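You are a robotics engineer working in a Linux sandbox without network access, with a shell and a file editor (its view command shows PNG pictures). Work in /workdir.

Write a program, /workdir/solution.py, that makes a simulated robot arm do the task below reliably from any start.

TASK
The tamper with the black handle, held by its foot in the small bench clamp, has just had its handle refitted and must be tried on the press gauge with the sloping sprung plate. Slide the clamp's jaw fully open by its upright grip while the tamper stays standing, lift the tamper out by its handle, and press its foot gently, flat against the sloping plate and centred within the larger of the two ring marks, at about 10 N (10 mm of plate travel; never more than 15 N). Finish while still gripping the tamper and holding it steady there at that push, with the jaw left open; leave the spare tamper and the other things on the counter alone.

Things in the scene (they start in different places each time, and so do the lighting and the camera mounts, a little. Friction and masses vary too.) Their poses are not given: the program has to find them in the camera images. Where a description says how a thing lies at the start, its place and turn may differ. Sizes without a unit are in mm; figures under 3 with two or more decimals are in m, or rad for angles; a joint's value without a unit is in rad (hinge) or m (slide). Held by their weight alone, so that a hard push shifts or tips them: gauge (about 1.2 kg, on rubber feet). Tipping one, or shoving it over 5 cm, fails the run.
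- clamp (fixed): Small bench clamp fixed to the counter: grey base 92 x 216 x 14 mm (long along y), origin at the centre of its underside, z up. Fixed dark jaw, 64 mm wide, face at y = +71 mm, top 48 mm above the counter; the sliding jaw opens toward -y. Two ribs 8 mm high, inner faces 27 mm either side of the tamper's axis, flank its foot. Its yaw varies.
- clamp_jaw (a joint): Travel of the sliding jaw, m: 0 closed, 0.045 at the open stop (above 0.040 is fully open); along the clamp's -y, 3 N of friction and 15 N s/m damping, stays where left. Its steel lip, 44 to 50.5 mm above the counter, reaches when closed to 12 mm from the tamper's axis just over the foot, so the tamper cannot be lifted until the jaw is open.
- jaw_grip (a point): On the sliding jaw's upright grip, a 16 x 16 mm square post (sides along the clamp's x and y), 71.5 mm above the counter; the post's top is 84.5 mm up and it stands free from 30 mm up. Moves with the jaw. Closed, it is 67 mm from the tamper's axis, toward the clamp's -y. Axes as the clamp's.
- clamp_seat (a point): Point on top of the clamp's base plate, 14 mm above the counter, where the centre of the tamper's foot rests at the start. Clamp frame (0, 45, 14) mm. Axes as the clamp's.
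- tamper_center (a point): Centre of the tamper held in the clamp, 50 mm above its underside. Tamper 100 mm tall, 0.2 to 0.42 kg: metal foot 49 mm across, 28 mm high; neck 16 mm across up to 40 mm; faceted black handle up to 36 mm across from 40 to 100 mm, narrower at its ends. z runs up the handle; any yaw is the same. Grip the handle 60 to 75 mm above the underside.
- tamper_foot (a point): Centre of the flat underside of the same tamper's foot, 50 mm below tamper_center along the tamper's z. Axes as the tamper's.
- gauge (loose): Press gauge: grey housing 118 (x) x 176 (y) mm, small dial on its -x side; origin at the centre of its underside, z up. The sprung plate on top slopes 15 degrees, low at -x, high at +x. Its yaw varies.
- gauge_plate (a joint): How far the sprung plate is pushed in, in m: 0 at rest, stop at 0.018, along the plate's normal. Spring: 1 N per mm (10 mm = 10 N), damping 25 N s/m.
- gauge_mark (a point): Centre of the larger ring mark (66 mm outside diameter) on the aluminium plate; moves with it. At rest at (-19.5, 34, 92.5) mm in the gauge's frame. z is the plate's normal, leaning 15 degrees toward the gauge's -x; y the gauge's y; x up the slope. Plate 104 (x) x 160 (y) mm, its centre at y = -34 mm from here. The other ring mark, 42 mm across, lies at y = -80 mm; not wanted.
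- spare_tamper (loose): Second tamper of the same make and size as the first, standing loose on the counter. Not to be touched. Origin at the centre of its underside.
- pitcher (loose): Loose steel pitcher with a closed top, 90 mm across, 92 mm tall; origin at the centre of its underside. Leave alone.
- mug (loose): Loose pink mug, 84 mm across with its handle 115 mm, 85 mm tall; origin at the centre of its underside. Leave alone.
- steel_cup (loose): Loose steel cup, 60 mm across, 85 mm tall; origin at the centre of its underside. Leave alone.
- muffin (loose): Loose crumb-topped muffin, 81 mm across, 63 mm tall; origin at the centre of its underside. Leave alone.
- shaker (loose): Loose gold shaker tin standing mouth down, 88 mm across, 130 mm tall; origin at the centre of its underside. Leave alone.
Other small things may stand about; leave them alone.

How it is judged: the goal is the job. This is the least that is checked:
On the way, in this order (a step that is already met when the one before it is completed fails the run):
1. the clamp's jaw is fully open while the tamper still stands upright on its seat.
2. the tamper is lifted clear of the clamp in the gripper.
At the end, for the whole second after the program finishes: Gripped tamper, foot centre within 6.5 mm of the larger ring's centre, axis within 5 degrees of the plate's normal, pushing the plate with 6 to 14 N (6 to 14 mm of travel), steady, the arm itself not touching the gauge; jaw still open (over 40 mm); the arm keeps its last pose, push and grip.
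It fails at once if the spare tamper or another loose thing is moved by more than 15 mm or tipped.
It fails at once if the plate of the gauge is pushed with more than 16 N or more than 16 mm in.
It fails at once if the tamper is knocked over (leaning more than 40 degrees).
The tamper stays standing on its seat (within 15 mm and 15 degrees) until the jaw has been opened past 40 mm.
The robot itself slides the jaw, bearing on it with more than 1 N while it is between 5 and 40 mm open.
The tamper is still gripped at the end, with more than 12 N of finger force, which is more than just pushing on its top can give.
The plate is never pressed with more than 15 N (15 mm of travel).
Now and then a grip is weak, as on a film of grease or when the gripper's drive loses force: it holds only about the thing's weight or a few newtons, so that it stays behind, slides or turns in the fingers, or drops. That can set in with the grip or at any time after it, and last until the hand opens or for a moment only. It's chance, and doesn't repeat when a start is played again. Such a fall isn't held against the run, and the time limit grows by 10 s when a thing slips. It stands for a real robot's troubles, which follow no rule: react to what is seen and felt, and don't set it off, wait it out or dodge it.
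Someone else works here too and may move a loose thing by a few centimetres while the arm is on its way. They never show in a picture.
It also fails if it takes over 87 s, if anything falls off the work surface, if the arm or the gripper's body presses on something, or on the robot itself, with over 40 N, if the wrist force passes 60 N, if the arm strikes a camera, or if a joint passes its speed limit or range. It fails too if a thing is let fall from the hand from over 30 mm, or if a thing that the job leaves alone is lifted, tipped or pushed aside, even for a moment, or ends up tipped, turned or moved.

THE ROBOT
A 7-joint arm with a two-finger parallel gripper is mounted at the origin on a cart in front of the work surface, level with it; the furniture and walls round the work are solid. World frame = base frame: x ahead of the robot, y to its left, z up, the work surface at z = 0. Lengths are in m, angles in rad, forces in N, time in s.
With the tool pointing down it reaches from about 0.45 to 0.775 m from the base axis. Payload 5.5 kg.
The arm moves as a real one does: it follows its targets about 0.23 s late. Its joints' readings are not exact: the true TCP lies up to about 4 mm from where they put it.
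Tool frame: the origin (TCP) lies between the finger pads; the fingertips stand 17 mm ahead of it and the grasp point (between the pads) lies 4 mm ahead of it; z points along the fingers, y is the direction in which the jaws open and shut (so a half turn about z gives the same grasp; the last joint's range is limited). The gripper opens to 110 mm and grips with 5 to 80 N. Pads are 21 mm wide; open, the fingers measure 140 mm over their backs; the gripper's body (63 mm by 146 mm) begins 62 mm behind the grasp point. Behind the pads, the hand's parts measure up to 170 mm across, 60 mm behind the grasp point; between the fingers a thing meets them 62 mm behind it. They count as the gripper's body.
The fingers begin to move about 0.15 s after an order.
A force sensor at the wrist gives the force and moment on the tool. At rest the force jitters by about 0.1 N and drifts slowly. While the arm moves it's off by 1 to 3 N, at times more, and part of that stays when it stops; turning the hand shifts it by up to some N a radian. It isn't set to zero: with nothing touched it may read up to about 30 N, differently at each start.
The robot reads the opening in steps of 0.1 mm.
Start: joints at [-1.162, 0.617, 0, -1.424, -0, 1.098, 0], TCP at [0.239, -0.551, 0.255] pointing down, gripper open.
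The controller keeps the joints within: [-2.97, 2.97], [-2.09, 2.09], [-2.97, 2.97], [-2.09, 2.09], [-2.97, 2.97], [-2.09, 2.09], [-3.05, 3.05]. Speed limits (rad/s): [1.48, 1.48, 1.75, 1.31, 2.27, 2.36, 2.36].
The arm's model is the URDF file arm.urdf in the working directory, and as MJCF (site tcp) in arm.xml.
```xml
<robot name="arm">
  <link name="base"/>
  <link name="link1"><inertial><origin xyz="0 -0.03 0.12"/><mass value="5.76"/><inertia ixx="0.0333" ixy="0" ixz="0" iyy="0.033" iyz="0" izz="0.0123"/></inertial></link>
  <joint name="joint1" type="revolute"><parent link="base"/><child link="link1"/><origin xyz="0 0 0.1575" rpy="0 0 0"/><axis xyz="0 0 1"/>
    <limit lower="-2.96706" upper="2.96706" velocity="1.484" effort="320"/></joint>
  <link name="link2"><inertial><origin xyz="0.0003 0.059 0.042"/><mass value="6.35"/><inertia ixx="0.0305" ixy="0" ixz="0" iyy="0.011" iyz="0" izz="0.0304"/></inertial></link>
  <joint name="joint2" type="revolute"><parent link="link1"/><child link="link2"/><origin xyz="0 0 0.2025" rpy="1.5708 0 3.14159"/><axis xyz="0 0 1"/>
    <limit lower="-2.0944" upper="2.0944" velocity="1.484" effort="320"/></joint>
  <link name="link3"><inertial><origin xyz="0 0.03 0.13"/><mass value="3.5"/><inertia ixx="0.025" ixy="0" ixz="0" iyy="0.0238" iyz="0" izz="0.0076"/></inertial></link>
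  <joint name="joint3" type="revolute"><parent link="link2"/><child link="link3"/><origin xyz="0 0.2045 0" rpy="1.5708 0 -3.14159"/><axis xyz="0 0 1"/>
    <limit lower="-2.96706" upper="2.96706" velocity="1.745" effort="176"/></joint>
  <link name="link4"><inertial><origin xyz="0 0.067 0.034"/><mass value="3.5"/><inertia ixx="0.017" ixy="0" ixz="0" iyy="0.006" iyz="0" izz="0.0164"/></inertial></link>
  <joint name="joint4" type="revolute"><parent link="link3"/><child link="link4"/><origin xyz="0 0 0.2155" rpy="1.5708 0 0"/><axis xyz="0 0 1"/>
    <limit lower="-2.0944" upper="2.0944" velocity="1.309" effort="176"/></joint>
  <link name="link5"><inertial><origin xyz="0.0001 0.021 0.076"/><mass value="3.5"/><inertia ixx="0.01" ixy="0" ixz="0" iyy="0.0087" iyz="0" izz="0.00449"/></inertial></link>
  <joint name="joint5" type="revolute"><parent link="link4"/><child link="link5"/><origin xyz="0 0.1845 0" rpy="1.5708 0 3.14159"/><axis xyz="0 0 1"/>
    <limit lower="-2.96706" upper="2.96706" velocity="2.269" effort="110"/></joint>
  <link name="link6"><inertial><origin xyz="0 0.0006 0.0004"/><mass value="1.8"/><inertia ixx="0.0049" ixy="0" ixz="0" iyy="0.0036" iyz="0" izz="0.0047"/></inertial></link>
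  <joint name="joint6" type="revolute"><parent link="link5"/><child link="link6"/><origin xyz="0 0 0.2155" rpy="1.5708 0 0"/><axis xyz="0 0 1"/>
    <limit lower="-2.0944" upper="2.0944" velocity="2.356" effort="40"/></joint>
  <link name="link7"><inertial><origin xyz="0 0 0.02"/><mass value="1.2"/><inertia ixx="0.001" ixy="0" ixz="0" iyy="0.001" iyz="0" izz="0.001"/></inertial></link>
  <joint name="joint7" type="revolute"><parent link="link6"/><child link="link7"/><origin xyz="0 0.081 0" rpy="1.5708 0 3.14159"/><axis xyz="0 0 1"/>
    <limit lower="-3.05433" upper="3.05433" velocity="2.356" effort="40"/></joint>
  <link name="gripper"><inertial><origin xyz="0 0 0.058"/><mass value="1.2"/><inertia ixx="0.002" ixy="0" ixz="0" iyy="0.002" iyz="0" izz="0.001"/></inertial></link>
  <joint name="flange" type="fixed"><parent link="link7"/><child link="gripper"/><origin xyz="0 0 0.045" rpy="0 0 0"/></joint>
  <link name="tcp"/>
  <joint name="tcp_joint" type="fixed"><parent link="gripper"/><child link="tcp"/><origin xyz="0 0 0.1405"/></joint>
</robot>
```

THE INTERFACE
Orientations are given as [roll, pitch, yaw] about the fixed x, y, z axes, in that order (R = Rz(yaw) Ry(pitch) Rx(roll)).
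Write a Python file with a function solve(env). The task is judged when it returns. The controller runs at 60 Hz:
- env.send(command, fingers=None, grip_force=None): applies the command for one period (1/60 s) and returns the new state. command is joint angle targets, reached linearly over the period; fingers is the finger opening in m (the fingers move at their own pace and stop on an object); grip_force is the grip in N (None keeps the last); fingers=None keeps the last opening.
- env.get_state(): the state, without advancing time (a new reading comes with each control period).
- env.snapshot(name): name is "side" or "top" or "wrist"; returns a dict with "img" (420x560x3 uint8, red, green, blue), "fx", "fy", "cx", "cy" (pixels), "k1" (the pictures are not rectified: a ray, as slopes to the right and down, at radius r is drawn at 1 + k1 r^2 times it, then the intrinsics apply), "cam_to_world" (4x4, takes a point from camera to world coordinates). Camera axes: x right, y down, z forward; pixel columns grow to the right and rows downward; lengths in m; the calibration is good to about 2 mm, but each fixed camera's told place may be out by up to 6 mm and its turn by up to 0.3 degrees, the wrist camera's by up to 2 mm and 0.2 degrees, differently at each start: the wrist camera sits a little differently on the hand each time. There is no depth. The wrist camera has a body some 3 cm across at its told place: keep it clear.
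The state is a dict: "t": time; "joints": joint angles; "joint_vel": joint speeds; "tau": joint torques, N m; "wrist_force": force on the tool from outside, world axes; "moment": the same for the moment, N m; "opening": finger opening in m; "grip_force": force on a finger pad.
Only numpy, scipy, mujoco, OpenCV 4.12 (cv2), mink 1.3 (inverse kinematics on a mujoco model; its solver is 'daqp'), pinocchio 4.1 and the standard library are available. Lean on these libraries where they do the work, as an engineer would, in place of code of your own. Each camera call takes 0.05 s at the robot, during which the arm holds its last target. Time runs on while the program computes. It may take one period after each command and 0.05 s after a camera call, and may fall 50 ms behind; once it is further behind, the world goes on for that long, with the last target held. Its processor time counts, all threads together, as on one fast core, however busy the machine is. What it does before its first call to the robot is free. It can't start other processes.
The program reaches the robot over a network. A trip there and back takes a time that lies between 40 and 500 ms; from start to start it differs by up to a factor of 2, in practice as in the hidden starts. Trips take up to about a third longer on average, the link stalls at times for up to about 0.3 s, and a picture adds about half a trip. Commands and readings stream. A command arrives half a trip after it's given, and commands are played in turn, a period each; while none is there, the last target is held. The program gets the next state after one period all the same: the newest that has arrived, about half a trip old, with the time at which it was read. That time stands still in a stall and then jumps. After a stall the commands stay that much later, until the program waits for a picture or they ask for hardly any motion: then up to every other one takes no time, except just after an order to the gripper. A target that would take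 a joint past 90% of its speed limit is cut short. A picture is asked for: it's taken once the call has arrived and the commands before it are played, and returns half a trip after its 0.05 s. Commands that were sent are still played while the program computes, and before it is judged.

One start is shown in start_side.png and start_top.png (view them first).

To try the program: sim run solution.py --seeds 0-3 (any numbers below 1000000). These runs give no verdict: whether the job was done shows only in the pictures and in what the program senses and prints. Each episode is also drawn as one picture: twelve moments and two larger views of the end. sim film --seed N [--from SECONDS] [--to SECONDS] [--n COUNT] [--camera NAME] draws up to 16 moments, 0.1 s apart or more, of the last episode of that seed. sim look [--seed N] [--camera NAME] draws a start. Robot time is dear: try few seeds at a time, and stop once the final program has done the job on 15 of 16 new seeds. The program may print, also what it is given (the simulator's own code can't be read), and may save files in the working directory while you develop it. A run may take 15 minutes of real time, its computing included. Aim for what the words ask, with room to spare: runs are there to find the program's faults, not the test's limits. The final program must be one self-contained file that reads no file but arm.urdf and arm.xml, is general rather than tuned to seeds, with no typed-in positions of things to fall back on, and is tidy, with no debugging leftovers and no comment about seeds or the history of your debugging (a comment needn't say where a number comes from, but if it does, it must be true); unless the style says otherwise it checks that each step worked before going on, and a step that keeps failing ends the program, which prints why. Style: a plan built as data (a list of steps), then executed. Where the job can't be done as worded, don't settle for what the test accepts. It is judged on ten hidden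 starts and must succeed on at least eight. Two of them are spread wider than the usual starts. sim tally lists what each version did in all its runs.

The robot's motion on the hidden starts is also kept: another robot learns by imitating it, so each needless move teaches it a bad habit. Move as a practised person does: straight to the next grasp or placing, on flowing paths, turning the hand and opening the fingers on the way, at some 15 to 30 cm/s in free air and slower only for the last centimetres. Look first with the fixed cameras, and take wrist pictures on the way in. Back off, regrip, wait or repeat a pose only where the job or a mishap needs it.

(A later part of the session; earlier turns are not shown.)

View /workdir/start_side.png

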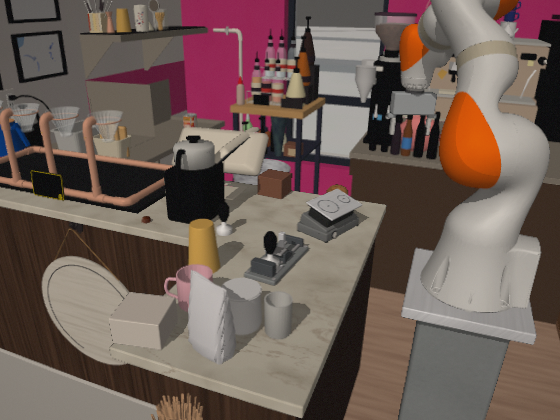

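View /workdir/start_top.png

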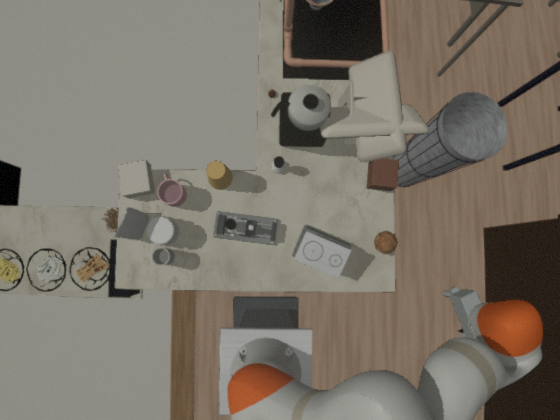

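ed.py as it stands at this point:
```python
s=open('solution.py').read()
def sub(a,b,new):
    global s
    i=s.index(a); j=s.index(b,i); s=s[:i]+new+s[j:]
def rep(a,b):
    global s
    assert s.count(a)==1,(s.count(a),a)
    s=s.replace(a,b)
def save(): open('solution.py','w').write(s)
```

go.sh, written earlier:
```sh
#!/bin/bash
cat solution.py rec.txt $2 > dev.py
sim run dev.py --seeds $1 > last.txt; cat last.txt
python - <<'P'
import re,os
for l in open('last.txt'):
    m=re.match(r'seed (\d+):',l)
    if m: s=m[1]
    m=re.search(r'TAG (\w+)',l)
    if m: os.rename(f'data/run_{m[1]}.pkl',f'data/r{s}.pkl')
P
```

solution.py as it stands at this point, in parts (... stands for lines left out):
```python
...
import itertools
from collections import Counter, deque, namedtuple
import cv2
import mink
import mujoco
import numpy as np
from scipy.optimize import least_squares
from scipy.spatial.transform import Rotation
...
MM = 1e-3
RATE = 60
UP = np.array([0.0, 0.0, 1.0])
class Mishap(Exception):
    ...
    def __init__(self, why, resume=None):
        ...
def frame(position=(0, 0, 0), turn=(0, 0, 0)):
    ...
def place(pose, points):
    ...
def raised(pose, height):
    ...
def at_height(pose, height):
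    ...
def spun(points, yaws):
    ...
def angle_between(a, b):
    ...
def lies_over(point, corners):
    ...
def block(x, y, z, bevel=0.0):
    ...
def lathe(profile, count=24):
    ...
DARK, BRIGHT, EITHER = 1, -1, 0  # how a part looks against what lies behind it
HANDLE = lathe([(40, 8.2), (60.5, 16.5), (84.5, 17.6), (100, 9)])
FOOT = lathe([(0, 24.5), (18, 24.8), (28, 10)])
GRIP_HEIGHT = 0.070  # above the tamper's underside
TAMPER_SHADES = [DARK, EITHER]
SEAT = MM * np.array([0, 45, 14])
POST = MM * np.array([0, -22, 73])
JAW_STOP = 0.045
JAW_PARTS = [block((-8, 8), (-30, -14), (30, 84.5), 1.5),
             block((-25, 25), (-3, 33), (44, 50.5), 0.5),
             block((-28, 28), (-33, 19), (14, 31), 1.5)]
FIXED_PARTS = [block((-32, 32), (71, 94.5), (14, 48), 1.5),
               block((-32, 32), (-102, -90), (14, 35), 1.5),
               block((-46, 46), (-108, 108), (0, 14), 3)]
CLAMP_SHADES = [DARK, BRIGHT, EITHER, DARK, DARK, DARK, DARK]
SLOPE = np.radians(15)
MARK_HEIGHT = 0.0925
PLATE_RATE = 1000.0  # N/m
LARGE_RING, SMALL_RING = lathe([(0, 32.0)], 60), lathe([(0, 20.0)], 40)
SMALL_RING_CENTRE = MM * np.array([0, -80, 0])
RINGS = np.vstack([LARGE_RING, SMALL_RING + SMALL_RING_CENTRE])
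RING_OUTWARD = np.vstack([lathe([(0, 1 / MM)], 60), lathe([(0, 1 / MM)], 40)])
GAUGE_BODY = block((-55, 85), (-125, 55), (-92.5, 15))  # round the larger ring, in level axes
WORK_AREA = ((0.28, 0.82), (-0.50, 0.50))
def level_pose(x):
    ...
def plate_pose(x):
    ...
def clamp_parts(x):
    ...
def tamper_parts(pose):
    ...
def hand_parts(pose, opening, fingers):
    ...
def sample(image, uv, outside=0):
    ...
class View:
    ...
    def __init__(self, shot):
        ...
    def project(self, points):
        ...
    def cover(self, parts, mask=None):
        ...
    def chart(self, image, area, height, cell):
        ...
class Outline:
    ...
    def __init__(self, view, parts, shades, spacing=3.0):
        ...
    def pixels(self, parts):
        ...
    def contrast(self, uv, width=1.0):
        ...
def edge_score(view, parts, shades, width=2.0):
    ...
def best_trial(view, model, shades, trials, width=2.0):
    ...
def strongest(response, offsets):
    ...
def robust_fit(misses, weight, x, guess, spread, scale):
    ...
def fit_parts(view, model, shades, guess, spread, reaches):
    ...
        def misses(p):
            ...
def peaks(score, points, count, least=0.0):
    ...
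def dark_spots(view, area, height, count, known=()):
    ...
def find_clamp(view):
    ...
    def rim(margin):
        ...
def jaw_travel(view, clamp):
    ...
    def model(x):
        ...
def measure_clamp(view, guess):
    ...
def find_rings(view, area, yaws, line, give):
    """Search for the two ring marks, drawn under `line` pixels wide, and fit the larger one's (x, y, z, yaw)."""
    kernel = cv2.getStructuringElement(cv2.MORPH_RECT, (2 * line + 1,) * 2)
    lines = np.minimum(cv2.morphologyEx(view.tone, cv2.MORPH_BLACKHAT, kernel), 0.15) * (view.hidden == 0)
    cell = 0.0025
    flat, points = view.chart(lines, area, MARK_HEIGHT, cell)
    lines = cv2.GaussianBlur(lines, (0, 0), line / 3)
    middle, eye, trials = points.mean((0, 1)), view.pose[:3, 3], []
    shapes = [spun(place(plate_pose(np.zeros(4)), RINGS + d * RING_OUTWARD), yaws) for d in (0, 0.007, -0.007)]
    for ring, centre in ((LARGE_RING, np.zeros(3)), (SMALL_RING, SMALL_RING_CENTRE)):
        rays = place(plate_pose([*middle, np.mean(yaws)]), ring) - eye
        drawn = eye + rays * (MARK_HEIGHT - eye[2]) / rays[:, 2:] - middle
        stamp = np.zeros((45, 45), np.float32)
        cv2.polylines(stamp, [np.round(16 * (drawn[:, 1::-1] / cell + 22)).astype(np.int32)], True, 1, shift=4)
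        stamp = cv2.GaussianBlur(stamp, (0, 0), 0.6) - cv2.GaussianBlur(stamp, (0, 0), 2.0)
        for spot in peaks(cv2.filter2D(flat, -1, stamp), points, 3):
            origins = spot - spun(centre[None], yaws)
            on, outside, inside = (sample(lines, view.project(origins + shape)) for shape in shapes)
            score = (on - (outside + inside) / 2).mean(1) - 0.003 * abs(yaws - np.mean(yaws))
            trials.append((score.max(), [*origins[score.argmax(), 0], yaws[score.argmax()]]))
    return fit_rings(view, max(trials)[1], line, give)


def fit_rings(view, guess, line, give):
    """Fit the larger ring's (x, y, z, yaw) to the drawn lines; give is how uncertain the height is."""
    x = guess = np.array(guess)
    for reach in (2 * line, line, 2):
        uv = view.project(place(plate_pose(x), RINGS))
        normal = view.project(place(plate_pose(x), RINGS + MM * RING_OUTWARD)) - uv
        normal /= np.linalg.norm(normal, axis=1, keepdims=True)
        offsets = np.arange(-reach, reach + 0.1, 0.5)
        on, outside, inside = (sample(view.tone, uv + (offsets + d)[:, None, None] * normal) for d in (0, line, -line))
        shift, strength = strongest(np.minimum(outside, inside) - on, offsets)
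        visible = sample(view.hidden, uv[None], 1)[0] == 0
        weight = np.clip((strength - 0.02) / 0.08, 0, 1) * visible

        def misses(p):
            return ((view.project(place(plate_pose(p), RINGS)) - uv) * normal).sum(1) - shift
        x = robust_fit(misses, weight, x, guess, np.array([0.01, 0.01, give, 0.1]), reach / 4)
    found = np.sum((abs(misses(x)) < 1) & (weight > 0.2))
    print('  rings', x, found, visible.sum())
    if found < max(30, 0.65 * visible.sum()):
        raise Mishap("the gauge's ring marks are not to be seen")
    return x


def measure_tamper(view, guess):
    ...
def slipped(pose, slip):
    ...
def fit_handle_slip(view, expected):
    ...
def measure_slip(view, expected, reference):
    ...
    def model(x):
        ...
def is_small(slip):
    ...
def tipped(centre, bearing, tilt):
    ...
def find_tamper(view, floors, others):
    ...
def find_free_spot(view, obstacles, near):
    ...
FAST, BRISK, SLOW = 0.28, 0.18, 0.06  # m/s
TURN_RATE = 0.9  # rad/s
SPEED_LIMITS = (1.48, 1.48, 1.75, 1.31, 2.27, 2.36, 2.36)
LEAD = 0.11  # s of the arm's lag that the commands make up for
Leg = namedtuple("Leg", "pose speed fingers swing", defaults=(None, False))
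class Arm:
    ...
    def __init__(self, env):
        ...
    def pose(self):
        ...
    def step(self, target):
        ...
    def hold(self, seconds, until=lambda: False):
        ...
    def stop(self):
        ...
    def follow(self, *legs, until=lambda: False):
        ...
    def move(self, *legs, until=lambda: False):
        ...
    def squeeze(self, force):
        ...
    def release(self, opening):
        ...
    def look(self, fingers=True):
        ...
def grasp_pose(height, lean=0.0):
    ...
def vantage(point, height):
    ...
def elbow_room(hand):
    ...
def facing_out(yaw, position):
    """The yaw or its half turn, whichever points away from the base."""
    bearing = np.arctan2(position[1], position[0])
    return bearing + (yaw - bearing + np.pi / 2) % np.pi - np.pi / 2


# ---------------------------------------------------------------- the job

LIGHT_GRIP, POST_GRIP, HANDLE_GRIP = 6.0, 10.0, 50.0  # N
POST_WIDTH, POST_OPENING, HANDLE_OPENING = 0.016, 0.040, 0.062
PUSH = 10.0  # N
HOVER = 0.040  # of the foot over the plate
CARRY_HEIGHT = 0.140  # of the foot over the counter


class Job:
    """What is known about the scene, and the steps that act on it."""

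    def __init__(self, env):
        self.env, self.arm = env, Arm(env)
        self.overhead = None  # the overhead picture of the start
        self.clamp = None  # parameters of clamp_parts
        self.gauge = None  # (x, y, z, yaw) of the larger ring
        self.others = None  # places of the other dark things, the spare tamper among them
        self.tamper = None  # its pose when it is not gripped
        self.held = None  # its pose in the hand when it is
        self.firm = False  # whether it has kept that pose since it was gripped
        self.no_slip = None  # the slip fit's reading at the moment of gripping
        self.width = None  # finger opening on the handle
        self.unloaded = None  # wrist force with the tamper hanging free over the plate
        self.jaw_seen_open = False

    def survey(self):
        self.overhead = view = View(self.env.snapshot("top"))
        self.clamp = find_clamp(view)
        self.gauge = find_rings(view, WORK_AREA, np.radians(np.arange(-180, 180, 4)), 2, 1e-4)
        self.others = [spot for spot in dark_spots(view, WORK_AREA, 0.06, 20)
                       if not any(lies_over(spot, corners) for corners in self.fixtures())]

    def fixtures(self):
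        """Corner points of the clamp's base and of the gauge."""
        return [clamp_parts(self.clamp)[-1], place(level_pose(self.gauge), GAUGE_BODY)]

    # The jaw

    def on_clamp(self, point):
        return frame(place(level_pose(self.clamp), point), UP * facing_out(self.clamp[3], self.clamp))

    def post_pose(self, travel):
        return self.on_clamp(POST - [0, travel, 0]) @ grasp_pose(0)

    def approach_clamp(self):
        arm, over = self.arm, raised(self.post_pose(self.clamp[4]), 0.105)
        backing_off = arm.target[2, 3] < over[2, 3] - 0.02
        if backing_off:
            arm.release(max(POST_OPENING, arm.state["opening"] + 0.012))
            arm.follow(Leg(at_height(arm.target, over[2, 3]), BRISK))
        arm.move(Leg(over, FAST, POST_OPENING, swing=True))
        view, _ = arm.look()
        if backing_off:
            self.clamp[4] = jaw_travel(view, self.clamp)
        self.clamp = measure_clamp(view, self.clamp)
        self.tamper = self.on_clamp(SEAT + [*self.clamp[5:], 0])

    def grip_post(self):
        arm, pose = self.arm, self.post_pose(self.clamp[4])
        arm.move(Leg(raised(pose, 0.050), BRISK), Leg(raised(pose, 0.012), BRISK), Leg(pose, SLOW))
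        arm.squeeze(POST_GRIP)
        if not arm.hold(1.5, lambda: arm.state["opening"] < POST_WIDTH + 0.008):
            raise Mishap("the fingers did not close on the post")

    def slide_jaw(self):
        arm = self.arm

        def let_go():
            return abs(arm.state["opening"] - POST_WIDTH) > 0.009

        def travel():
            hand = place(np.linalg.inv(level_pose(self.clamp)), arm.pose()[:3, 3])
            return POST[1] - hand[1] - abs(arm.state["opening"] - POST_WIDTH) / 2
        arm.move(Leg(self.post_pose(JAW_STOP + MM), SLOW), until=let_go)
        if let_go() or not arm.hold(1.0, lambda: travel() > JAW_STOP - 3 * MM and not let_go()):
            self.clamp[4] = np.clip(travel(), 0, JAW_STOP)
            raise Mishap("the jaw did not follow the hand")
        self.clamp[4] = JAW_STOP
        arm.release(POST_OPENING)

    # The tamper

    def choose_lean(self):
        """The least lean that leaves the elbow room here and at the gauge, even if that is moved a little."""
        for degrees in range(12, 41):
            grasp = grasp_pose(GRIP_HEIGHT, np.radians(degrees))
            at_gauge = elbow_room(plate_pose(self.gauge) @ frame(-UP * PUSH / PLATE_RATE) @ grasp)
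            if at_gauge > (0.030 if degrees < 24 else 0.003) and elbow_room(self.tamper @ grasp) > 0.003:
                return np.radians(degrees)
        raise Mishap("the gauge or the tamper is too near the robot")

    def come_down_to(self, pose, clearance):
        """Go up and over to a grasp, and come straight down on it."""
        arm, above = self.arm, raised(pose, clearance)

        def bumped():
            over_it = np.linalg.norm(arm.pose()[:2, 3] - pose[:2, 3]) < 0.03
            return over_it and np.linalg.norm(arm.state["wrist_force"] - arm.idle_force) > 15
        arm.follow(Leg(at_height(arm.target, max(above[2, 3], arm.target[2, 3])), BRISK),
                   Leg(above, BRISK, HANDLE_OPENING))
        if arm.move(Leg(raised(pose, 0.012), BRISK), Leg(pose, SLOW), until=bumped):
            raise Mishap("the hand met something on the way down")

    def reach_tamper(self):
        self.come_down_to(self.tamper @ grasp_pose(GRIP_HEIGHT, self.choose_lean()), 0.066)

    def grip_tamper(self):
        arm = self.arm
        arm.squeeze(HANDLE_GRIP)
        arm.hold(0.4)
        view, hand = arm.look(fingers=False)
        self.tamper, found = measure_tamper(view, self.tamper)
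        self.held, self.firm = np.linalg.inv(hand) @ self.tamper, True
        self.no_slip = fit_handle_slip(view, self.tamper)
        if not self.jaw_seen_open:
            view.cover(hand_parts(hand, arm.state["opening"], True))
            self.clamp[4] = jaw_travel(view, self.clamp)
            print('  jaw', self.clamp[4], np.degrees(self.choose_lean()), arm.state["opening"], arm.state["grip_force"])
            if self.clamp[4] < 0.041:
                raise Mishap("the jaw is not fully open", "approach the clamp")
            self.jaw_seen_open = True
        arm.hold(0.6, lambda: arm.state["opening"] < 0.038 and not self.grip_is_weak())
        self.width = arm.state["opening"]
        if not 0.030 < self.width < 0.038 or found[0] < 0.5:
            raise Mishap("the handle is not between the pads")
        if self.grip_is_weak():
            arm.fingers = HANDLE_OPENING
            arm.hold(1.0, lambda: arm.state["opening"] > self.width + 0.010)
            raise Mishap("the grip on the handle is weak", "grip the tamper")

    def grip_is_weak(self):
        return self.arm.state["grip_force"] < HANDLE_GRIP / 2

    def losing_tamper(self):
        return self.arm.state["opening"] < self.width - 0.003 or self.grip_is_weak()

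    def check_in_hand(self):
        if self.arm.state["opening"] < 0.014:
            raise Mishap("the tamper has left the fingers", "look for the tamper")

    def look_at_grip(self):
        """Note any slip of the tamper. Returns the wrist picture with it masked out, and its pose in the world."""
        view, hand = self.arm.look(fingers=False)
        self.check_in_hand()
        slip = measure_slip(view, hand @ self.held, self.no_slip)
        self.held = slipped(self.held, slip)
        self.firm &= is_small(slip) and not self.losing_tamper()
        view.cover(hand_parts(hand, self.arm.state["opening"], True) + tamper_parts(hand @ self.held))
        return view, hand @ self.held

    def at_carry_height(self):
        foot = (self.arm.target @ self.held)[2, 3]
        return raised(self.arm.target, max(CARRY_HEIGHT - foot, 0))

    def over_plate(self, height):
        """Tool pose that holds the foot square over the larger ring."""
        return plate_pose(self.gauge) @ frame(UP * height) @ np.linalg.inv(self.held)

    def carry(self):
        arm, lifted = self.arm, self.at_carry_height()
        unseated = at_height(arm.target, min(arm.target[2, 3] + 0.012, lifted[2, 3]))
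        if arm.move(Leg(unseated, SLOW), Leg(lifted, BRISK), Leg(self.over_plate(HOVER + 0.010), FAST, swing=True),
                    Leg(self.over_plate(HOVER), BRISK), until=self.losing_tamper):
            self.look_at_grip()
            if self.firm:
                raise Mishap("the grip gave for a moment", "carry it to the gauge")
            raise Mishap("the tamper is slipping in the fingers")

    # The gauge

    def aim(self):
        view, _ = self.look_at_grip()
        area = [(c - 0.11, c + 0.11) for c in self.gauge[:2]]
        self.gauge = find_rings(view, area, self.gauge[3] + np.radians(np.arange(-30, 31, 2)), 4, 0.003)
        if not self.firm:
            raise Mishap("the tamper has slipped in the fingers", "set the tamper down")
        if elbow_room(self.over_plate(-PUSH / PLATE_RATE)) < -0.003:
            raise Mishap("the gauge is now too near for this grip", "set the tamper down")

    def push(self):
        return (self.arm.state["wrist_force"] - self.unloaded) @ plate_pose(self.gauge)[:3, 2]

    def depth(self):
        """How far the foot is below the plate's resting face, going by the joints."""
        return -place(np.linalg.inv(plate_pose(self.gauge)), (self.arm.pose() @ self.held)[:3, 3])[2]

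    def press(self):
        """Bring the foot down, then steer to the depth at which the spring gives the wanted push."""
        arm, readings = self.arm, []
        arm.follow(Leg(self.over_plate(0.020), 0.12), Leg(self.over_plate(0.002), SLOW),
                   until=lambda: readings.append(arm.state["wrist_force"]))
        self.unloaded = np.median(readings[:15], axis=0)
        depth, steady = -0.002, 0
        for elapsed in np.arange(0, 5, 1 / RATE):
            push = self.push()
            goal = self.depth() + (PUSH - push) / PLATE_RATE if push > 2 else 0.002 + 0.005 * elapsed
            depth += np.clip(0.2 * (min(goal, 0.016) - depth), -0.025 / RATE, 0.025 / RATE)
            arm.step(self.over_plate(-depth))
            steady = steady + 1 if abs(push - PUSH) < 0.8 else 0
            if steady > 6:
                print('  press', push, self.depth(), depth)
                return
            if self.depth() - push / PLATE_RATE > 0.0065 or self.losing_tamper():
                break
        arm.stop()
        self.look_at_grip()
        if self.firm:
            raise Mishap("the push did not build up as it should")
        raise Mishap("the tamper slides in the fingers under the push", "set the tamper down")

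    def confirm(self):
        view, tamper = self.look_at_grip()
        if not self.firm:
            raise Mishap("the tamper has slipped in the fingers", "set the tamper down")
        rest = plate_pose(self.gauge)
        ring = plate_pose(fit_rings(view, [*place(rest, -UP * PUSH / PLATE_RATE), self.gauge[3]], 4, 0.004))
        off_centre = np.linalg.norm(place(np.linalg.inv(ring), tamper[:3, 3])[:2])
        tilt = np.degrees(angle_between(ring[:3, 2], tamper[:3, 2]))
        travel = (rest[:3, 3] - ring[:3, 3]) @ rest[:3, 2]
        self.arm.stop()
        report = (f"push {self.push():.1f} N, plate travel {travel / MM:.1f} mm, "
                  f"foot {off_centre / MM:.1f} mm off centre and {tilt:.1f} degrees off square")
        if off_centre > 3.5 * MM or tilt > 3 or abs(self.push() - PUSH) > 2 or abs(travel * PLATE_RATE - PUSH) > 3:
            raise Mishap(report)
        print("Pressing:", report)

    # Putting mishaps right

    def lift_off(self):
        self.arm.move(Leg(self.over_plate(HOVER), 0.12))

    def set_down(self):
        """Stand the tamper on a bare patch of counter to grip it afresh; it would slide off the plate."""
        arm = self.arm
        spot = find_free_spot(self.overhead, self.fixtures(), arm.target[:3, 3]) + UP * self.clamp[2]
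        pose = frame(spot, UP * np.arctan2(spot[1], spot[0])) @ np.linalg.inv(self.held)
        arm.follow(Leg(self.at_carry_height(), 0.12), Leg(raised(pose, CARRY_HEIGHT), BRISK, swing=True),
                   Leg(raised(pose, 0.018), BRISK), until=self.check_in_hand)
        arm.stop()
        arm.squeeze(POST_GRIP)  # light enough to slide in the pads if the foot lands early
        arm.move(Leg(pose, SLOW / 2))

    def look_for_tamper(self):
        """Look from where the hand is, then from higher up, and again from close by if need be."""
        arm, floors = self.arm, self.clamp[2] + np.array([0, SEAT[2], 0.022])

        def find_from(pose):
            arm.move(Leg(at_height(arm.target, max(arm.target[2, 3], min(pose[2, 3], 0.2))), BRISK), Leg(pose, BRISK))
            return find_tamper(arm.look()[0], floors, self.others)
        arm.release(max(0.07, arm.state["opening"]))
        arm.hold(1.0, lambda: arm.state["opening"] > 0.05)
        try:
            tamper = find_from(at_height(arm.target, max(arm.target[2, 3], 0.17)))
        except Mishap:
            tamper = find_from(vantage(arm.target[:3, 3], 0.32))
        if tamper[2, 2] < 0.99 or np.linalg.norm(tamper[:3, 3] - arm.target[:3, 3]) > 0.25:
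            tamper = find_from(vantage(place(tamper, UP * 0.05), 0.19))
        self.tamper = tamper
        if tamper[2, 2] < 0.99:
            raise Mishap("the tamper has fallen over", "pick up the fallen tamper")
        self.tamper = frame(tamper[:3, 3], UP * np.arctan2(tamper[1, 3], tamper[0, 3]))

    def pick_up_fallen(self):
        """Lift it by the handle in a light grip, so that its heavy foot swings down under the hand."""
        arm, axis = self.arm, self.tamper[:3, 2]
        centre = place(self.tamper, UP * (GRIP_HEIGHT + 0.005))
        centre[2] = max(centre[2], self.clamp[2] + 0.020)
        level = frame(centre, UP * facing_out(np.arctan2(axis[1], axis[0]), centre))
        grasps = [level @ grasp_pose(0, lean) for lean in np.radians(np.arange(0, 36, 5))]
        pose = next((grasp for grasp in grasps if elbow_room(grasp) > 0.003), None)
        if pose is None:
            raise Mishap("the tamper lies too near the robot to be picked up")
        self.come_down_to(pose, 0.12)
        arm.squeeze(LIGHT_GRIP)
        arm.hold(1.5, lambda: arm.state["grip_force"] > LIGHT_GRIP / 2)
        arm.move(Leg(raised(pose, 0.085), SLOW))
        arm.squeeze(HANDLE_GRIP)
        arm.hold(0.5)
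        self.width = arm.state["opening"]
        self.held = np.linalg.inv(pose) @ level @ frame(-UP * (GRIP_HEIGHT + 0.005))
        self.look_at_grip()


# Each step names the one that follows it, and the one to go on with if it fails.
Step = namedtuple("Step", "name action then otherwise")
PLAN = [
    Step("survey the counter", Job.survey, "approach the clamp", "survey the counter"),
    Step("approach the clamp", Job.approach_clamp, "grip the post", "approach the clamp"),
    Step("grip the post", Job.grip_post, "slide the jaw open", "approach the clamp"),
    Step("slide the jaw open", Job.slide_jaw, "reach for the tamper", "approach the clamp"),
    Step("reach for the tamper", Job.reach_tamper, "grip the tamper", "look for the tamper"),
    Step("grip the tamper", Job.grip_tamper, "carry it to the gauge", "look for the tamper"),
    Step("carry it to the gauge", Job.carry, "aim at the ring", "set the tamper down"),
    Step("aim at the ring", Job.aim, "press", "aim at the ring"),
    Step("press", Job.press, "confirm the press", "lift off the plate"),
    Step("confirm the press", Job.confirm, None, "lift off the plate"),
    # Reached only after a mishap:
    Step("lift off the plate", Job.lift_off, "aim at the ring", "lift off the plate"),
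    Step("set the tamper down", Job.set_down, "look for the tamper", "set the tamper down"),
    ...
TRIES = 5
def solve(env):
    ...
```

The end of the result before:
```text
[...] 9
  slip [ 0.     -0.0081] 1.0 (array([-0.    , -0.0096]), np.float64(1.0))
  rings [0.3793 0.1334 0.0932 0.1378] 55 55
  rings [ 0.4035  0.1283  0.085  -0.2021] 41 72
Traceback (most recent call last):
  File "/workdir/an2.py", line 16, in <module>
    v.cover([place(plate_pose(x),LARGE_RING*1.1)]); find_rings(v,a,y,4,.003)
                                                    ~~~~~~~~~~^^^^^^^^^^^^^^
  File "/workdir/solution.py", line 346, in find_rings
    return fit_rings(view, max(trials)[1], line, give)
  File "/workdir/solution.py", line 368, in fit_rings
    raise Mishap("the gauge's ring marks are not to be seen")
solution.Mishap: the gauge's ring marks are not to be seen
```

```bash
cd /workdir; python - <<'E'
from ed import *
sub("    found = np.sum((abs","        raise Mishap(\"the gauge's","""    large, small = (ring.sum() for ring in np.split((abs(misses(x)) < 1) & (weight > 0.2), [len(LARGE_RING)]))
    print('  rings', x, large, small, visible.sum())
    if min(large, small) < 8 or large + small < max(30, 0.65 * visible.sum()):
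""")
rep(" - 0.003 * abs(yaws - np.mean(yaws))","")
rep("        self.clamp = measure_clamp(view, self.clamp)\n","""        clamp = measure_clamp(view, self.clamp)
        self.gauge[:2] += clamp[:2] - self.clamp[:2]  # the overhead camera's error is much the same at both
        self.clamp = clamp
""")
rep('''Job.aim, "press", "aim at the ring"''','''Job.aim, "press", "back off for a better view"''')
rep('''    Step("set the tamper down", Job''','''    Step("back off for a better view", Job.back_off, "aim at the ring", "back off for a better view"),
    Step("set the tamper down", Job''')
rep('''    def set_down(''','''    def back_off(self):
        self.arm.move(Leg(self.over_plate(HOVER + 0.05), BRISK))

    def set_down(''')
rep('''self.gauge = find_rings(view, area, self.gauge[3] + np.radians(np.arange(-30, 31, 2)), 4, 0.003)''','''self.gauge = find_rings(view, area, self.gauge[3] + np.radians(np.arange(-30, 31, 2)), 4, 0.003)''')
save()
E
cat > inj.txt <<'E'
_send=_Rec.send
def _inj(s,c,fingers=None,grip_force=None):
    st=s.__dict__.setdefault('st',dict(n=0,done=False,p=0))
    on=False
    if grip_force==10 and fingers==0:
        st['p']+=1
        if POSTF and 45<st['p']<75: fingers=.06
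    if grip_force==50 and fingers==0 and not st['done']:
        st['n']+=1; n=st['n']
        if MODE=='press' and len(s.shots)>=5+POSTF: grip_force=5; on=True
        if MODE=='drop' and DROP<n<DROP+25: fingers=.04; on=True
    elif st['n']: st['done']=True
    if on: st['last']=len(s.log)
    r=_send(s,c,fingers,grip_force)
    s.fake=len(s.log)-st.get('last',-999)<40
    if s.fake: r=dict(r,grip_force=50.)
    return r
_Rec.send=_inj
_Rec.get_state=lambda s: dict(s.e.get_state(),grip_force=50.) if getattr(s,'fake',0) else s.e.get_state()
E
(echo "MODE='press';POSTF=1"; cat inj.txt) > x.txt; ./go.sh 15 x.txt
(echo "MODE='drop';DROP=62;POSTF=0"; cat inj.txt) > x.txt; ./go.sh 16 x.txt
(echo "MODE='drop';DROP=85;POSTF=0"; cat inj.txt) > x.txt; ./go.sh 17-18 x.txt
```

```text
seed 15: ran (22.81 s, 0.33 s of it while the program computed)
  peaks (forces smoothed over 0.04 s; joint_speed as a share of its limit): {'wrist_N': 21.53, 'joint_speed': 0.59}
  printed:
      rings [ 0.4529  0.1682  0.0925 -0.381 ] 60 40 100
      clamp [ 0.4677 -0.1244  0.0007  0.3331 -0.0003  0.0009  0.0001] [0.9811 0.5143 0.8148 0.6774 0.94   0.9815 1.    ]
    6.2 s, slide the jaw open: the jaw did not follow the hand
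      clamp [ 0.4674 -0.1243  0.0008  0.3319  0.0414  0.001   0.0002] [1.     0.2162 0.9683 0.8485 0.9583 1.     1.    ]
      tamper [ 0.0005  0.0007 -0.0003] [0.8421 0.629 ]
      jaw 0.04525924422088096 12.000000000000002 0.034568 8.892817591904532
    14.7 s, grip the tamper: the grip on the handle is weak
      tamper [-0.     -0.0001 -0.0002] [0.8529 0.629 ]
      slip [ 0.0001 -0.0057] 0.8108108108108109 (array([-0.0003,  0.0074]), np.float64(0.8055555555555556))
      rings [ 0.4502  0.1649  0.0935 -0.3696] 38 40 78
      press 9.507345358616812 0.011205300896244382 0.011669618102195387
      slip [ 0.     -0.0033] 0.8108108108108109 (array([-0.0003,  0.0074]), np.float64(0.8055555555555556))
      rings [ 0.4529  0.1636  0.0847 -0.369 ] 39 40 79
    Pressing: push 9.9 N, plate travel 9.3 mm, foot 0.5 mm off centre and 0.2 degrees off square
    end 21.275
    TAG 1640f5
seed 15 drawn, picture: /workdir/pics/film_36_15.png
1 run
seed 16: ran (39.64 s, 2.89 s of it while the program computed)
  peaks (forces smoothed over 0.04 s; joint_speed as a share of its limit): {'wrist_N': 21.81, 'joint_speed': 0.44}; upsets: ['gauge was moved 20 mm at 2.0 s']
  printed:
      rings [ 0.3895 -0.1537  0.0925  0.3941] 60 40 100
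      clamp [ 0.4142  0.0779  0.0002  0.0687 -0.0006  0.0008  0.0007] [1.     0.7429 0.9091 0.7097 0.898  0.963  0.9924]
      tamper [0.0022 0.0002 0.0027] [1.     0.6622]
      jaw 0.04686608866960764 24.000000000000004 0.033872 49.8889776514261
    11.7 s, carry it to the gauge: the tamper has left the fingers
      cand [ 0.4081  0.0664  0.0352 -0.      0.    ] [0.4167 0.5556]
      cand [ 0.4179  0.0613  0.0739 -0.      0.    ] [0.5273 0.4878]
      cand [0.4215 0.0537 0.079  4.9546 0.8849] [0.9333 0.1837]
      cand [0.4115 0.0667 0.0553 1.9074 1.1258] [0.5909 0.3636]
      cand [0.4131 0.0652 0.0566 1.732  0.9184] [0.5455 0.5385]
      cand [0.4008 0.0773 0.0202 2.0321 1.6515] [0.4035 0.4074]
      cand [ 0.4186  0.0434  0.0651 -0.      0.    ] [0.4681 0.5152]
      cand [ 0.4199  0.0411  0.0707 -0.      0.    ] [0.5957 0.3143]
      cand [0.1981 0.3667 0.0233 4.4375 1.7553] [0.7895 0.    ]
      cand [0.1976 0.3629 0.0215 4.3189 1.8102] [0.75 0.  ]
      cand [0.2199 0.3467 0.0464 4.6496 1.5584] [0.7368 0.    ]
      cand [0.1969 0.3656 0.0229 1.6889 1.8425] [0.6471 0.6   ]
    14.2 s, look for the tamper: the tamper has fallen over
    22.0 s, pick up the fallen tamper: the tamper has left the fingers
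      cand [ 0.2449  0.2433  0.0702 -0.      0.    ] [0.55   0.0741]
      cand [ 0.2422  0.2662  0.0918 -0.     -0.    ] [0.5652 0.129 ]
      cand [0.2458 0.2492 0.0753 1.9218 0.5381] [0.4091 0.5   ]
      cand [0.2508 0.1922 0.0258 1.616  1.9143] [0.6364 0.    ]
      cand [0.2403 0.4439 0.0669 4.6713 0.8173] [0.4545 0.5758]
      cand [0.2492 0.2178 0.0463 4.6748 1.5494] [0.45   0.3871]
      cand [0.2449 0.5127 0.1238 0.     0.    ] [0.3778 0.4516]
      cand [0.2451 0.5124 0.1253 0.     0.    ] [0.4    0.3226]
      cand [-0.0694  0.6498  0.0161  4.4029  1.7338] [0.725  0.1111]
      cand [-0.0565  0.6471  0.0363  4.4338  1.7511] [0.6486 0.1   ]
      cand [-0.0329  0.6335  0.0755  0.1791  0.6969] [0.5556 0.5517]
      cand [-0.066   0.6603  0.0233  4.5773  1.687 ] [0.6364 0.    ]
      cand [0.0391 0.6294 0.0296 0.     0.    ] [0.4773 0.1515]
      cand [0.0423 0.6284 0.0235 0.     0.    ] [0.5227 0.125 ]
      cand [0.0301 0.6324 0.0581 2.0462 0.8871] [0.6327 0.3226]
      cand [0.0306 0.6327 0.0502 1.572  0.763 ] [0.5    0.1026]
      cand [0.0298 0.6307 0.0559 4.3756 0.7735] [0.4828 0.2917]
      cand [0.0297 0.6368 0.0607 2.5961 0.6103] [0.4783 0.4375]
    28.6 s, look for the tamper: the tamper is not to be seen
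      cand [ 0.0391  0.6295  0.0284 -0.      0.    ] [0.5116 0.1818]
      cand [0.0408 0.6296 0.025  0.     0.    ] [0.5    0.1818]
      cand [0.0275 0.6332 0.0615 2.0265 0.9145] [0.549  0.5769]
      cand [0.0379 0.6307 0.0334 1.4446 0.795 ] [0.451  0.1282]
      cand [-0.2382  0.7534  0.0144  4.724   1.5928] [0.3958 0.    ]
      cand [0.0288 0.6313 0.0557 4.3777 0.7777] [0.4655 0.3469]
      cand [-0.3216  0.7235  0.1704  0.     -0.    ] [0.5714 0.2667]
      cand [-0.3209  0.7221  0.1715  0.      0.    ] [0.5909 0.3125]
      cand [-0.4258  0.7513  0.022   4.6075  1.6095] [0.8333 0.    ]
      cand [-0.4077  0.7494  0.0457  4.6818  1.5174] [0.8261 0.    ]
      cand [-0.4099  0.7488  0.0427  4.6928  1.5705] [0.875 0.   ]
      cand [-0.4309  0.749   0.0242  5.2774  1.6458] [0.6154 0.    ]
      cand [-0.1735  0.5696  0.0705  0.     -0.    ] [0.4444 0.0556]
      cand [-0.1828  0.5708  0.0855  0.     -0.    ] [0.4722 0.1111]
      cand [-0.1868  0.5718  0.0841  2.2134  0.7114] [0.5833 0.1   ]
      cand [-0.1797  0.5725  0.0751  2.6034  0.7294] [0.5143 0.3   ]
      cand [-0.1478  0.5607  0.0194  1.1677  1.6872] [0.4706 0.0476]
      cand [-0.1792  0.5699  0.0768  3.082   0.7227] [0.4062 0.3846]
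    33.5 s, look for the tamper: the tamper is not to be seen
      cand [-0.1758  0.5694  0.0704  0.      0.    ] [0.4    0.0857]
      cand [-0.184   0.5706  0.0842 -0.      0.    ] [0.4595 0.0571]
      cand [-0.1854  0.5713  0.0792  2.2182  0.7101] [0.5278 0.0909]
      cand [-0.1766  0.5711  0.0665  2.4756  0.783 ] [0.4286 0.375 ]
      cand [-0.1538  0.5602  0.0255  1.2504  1.7856] [0.5294 0.0435]
      cand [-0.1808  0.5698  0.0771  3.0814  0.7441] [0.4062 0.4815]
      cand [-0.0315  0.5762  0.0842  0.      0.    ] [0.275  0.1613]
      cand [-0.038   0.5759  0.0924  0.      0.    ] [0.3171 0.1875]
      cand [-0.65    0.3618  0.0242  1.6502  1.783 ] [0.5769 0.4667]
      cand [-0.0163  0.5752  0.078   3.9462  0.6659] [0.4167 0.3   ]
      cand [0.0249 0.5731 0.0111 4.1393 2.1515] [0.275  0.4444]
      cand [-0.0019  0.575   0.0443  3.6325  1.3412] [0.4474 0.2647]
    36.1 s, look for the tamper: the tamper is not to be seen
      cand [-0.1243  0.5495  0.0841  0.     -0.    ] [0.3143 0.3704]
      cand [-0.118   0.5486  0.0701  0.     -0.    ] [0.2941 0.4444]
      cand [-0.0927  0.5425  0.0212  1.7055  1.5741] [0.3611 0.3846]
      cand [-0.1215  0.5489  0.0767  2.1607  0.9347] [0.4    0.5455]
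      cand [-0.1207  0.5492  0.0754  3.1335  0.5653] [0.3226 0.4286]
      cand [-0.1231  0.5437  0.0773  2.3292  0.8204] [0.2727 0.6   ]
      cand [-0.0264  0.5683  0.0843 -0.      0.    ] [0.325  0.1613]
      cand [-0.033   0.568   0.0923  0.      0.    ] [0.2683 0.1562]
      cand [-0.0085  0.568   0.074   3.8871  0.6302] [0.4571 0.3333]
      cand [-0.4287  0.6303  0.0778  1.1292  0.6976] [0.3125 0.6053]
      cand [-0.0146  0.5676  0.0857  3.0589  0.8086] [0.3333 0.3077]
      cand [-0.4344  0.6252  0.0466  4.4771  1.4846] [0.3243 0.    ]
    38.0 s, look for the tamper: the tamper is not to be seen
    Giving up: 'look for the tamper' failed 5 times.
    end 38.1833
    TAG 15642d
seed 16 drawn, picture: /workdir/pics/film_37_16.png
1 run
seed 17: ran (61.44 s, 1.86 s of it while the program computed)
  peaks (forces smoothed over 0.04 s; joint_speed as a share of its limit): {'wrist_N': 20.98, 'joint_speed': 0.57}
  printed:
      rings [ 0.5127 -0.2359  0.0925  0.1594] 60 40 100
      clamp [ 0.4474 -0.0233  0.0003 -0.1006 -0.0006  0.0008  0.0006] [1.     0.7143 0.7818 0.75   0.8824 0.9091 1.    ]
      tamper [0.0019 0.     0.0021] [0.9143 0.6129]
      jaw 0.046263417866018446 12.000000000000002 0.033988 49.876286820535825
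    11.7 s, carry it to the gauge: the tamper has left the fingers
      cand [ 0.3472 -0.0336  0.099  -0.      0.    ] [0.3902 0.0444]
      cand [ 0.3274 -0.015   0.0715  0.      0.    ] [0.375  0.0465]
      cand [0.2913 0.0273 0.0158 0.8751 1.4721] [0.6735 0.6667]
      cand [0.29   0.0305 0.0134 4.0943 1.6972] [1.     0.8077]
      cand [0.2922 0.0278 0.0163 4.372  1.4106] [0.9412 0.3571]
      cand [0.2943 0.0215 0.0211 0.7775 1.3164] [0.7755 0.4706]
      cand [ 0.3236  0.0288  0.0481  0.     -0.    ] [0.5   0.125]
      cand [0.2982 0.0176 0.0166 0.     0.    ] [0.5366 0.1935]
      cand [0.2894 0.0166 0.0131 1.0113 1.612 ] [0.7333 0.3684]
      cand [0.1997 0.363  0.0229 4.4139 1.7774] [0.7222 0.    ]
      cand [0.2989 0.0197 0.0269 0.8791 1.2394] [0.9048 0.2381]
      cand [0.284  0.0171 0.0057 0.6689 1.3164] [0.725  0.6667]
    15.4 s, look for the tamper: the tamper has fallen over
      slip [-0.0035 -0.0701] 0.5692307692307692 (array([-0.0001,  0.0033]), np.float64(0.9714285714285714))
      slip2 (array([-0.0038, -0.0324]), array([0.4923, 0.3553]))
      cand [ 0.4241  0.1778  0.0696 -0.      0.    ] [1.     0.7069]
      cand [ 0.4241  0.1778  0.0695 -0.      0.    ] [1.     0.7018]
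      cand [ 0.4254 -0.0936 -0.0056  3.6218  1.5698] [0.6415 0.3478]
      cand [ 0.4276 -0.0892 -0.0021  3.4035  1.8028] [0.6939 0.    ]
      cand [ 0.4279 -0.0884 -0.0017  3.4317  1.8065] [0.6875 0.2222]
      cand [0.4213 0.176  0.0635 0.5138 0.703 ] [0.5763 0.4444]
      tamper [0.0008 0.0001 0.0018] [1.     0.1967]
      slip [-0.0001  0.014 ] 0.5142857142857142 (array([-0.    , -0.0033]), np.float64(1.0))
      slip2 (array([0.0017, 0.2104]), array([0.9394, 0.8571]))
      rings [ 0.5155 -0.2375  0.0937  0.171 ] 43 40 83
    32.6 s, aim at the ring: the tamper has slipped in the fingers
      cand [ 0.5785 -0.0081  0.0696  0.      0.    ] [1. 1.]
      cand [ 0.5786 -0.0081  0.0697  0.      0.    ] [1. 1.]
      cand [ 0.5744 -0.0079  0.0697 -0.0035  0.708 ] [0.8491 0.2162]
      cand [ 0.5775 -0.0091  0.0762  0.5379  0.6055] [0.8077 0.0811]
      cand [ 0.5771 -0.0077  0.0763  6.1442  0.6848] [0.7222 0.1842]
      cand [ 0.5835 -0.0096  0.089   0.5603  0.4355] [0.8036 0.0968]
      tamper [0.0017 0.0002 0.0022] [1.     0.4194]
      slip [-0.0002  0.0054] 1.0 (array([-0.    ,  0.0014]), np.float64(1.0))
      rings [ 0.5155 -0.2374  0.0938  0.1708] 38 40 78
      slip [0.0054 0.0532] 0.8666666666666667 (array([-0.    ,  0.0014]), np.float64(1.0))
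      slip2 (array([ 0.0106, -0.2355]), array([0.5758, 0.6234]))
    46.1 s, press: the tamper slides in the fingers under the push
      cand [ 0.5562 -0.0103  0.0697  0.     -0.    ] [1.     0.2766]
      cand [ 0.5561 -0.0103  0.0695  0.     -0.    ] [1.     0.2553]
      cand [ 0.4642 -0.2619  0.0234  1.1482  1.3807] [0.5833 0.1667]
      cand [ 0.552  -0.0109  0.0668  0.1234  0.7689] [0.5769 0.8   ]
      cand [ 0.4464 -0.2763  0.0096  0.6852  1.6422] [0.6889 0.05  ]
      cand [ 0.5273 -0.0109  0.0297  5.8508  1.6344] [0.6    0.5581]
      tamper [0.0012 0.0001 0.002 ] [1.     0.4754]
      slip [-0.0001  0.0026] 1.0 (array([-0.0001, -0.0025]), np.float64(1.0))
      rings [ 0.5155 -0.2374  0.0938  0.1716] 38 40 78
      press 9.525354105410619 0.009531858385590512 0.0101224978362751
      slip [ 0.0001 -0.0024] 1.0 (array([-0.0001, -0.0025]), np.float64(1.0))
      rings [ 0.5181 -0.2372  0.0849  0.1708] 38 40 78
    Pressing: push 9.9 N, plate travel 9.3 mm, foot 0.2 mm off centre and 0.1 degrees off square
    end 60.0083
    TAG f98598
seed 18: stopped at 18.94 s: the force at the wrist passed 60 N (18.94 s, 0.7 s of it while the program computed)
  peaks (forces smoothed over 0.04 s; joint_speed as a share of its limit): {'wrist_N': 62.25, 'joint_speed': 0.6}
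  printed:
      rings [0.4181 0.1135 0.0925 0.058 ] 60 40 100
      clamp [ 0.5797 -0.1674  0.0006 -0.3275 -0.0003 -0.0007  0.0003] [1.     0.9167 0.9231 0.7188 0.96   0.8545 1.    ]
      tamper [ 0.0014 -0.0006  0.0015] [1.     0.8356]
      jaw 0.04665991191866069 23.0 0.033872 49.917675535107264
    12.3 s, carry it to the gauge: the tamper has left the fingers
      cand [ 0.5117 -0.0605  0.0916 -0.      0.    ] [0.3864 0.1552]
      cand [ 0.512  -0.0595  0.0935 -0.      0.    ] [0.3182 0.1333]
      cand [ 0.1777  0.2758 -0.0002  1.4398  1.3922] [0.7 0. ]
      cand [0.1969 0.1437 0.024  4.6371 2.2106] [0.7083 0.    ]
      cand [ 0.1695  0.2734 -0.0082  1.6177  1.6075] [0.7308 0.    ]
      cand [0.1853 0.2661 0.0064 0.9473 1.0889] [0.7778 0.    ]
      cand [ 0.4268  0.0642 -0.0198 -0.     -0.    ] [0.4062 0.4444]
      cand [ 0.4211  0.0798 -0.004   0.      0.    ] [0.3438 0.4   ]
      cand [ 0.4114  0.0717 -0.0071  3.265   1.8297] [0.7436 0.    ]
      cand [ 0.014   0.5423 -0.0107  4.1406  1.8053] [0.4386 0.0769]
      cand [ 0.4104  0.0757 -0.0036  3.2229  1.7662] [0.6923 0.    ]
      cand [ 0.4023  0.0975  0.0188 -0.434   1.8007] [0.6571 0.4167]
    16.0 s, look for the tamper: the tamper has fallen over
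seed 17 drawn, picture: /workdir/pics/film_39_17.png
seed 18 drawn, picture: /workdir/pics/film_39_18.png
2 run
```

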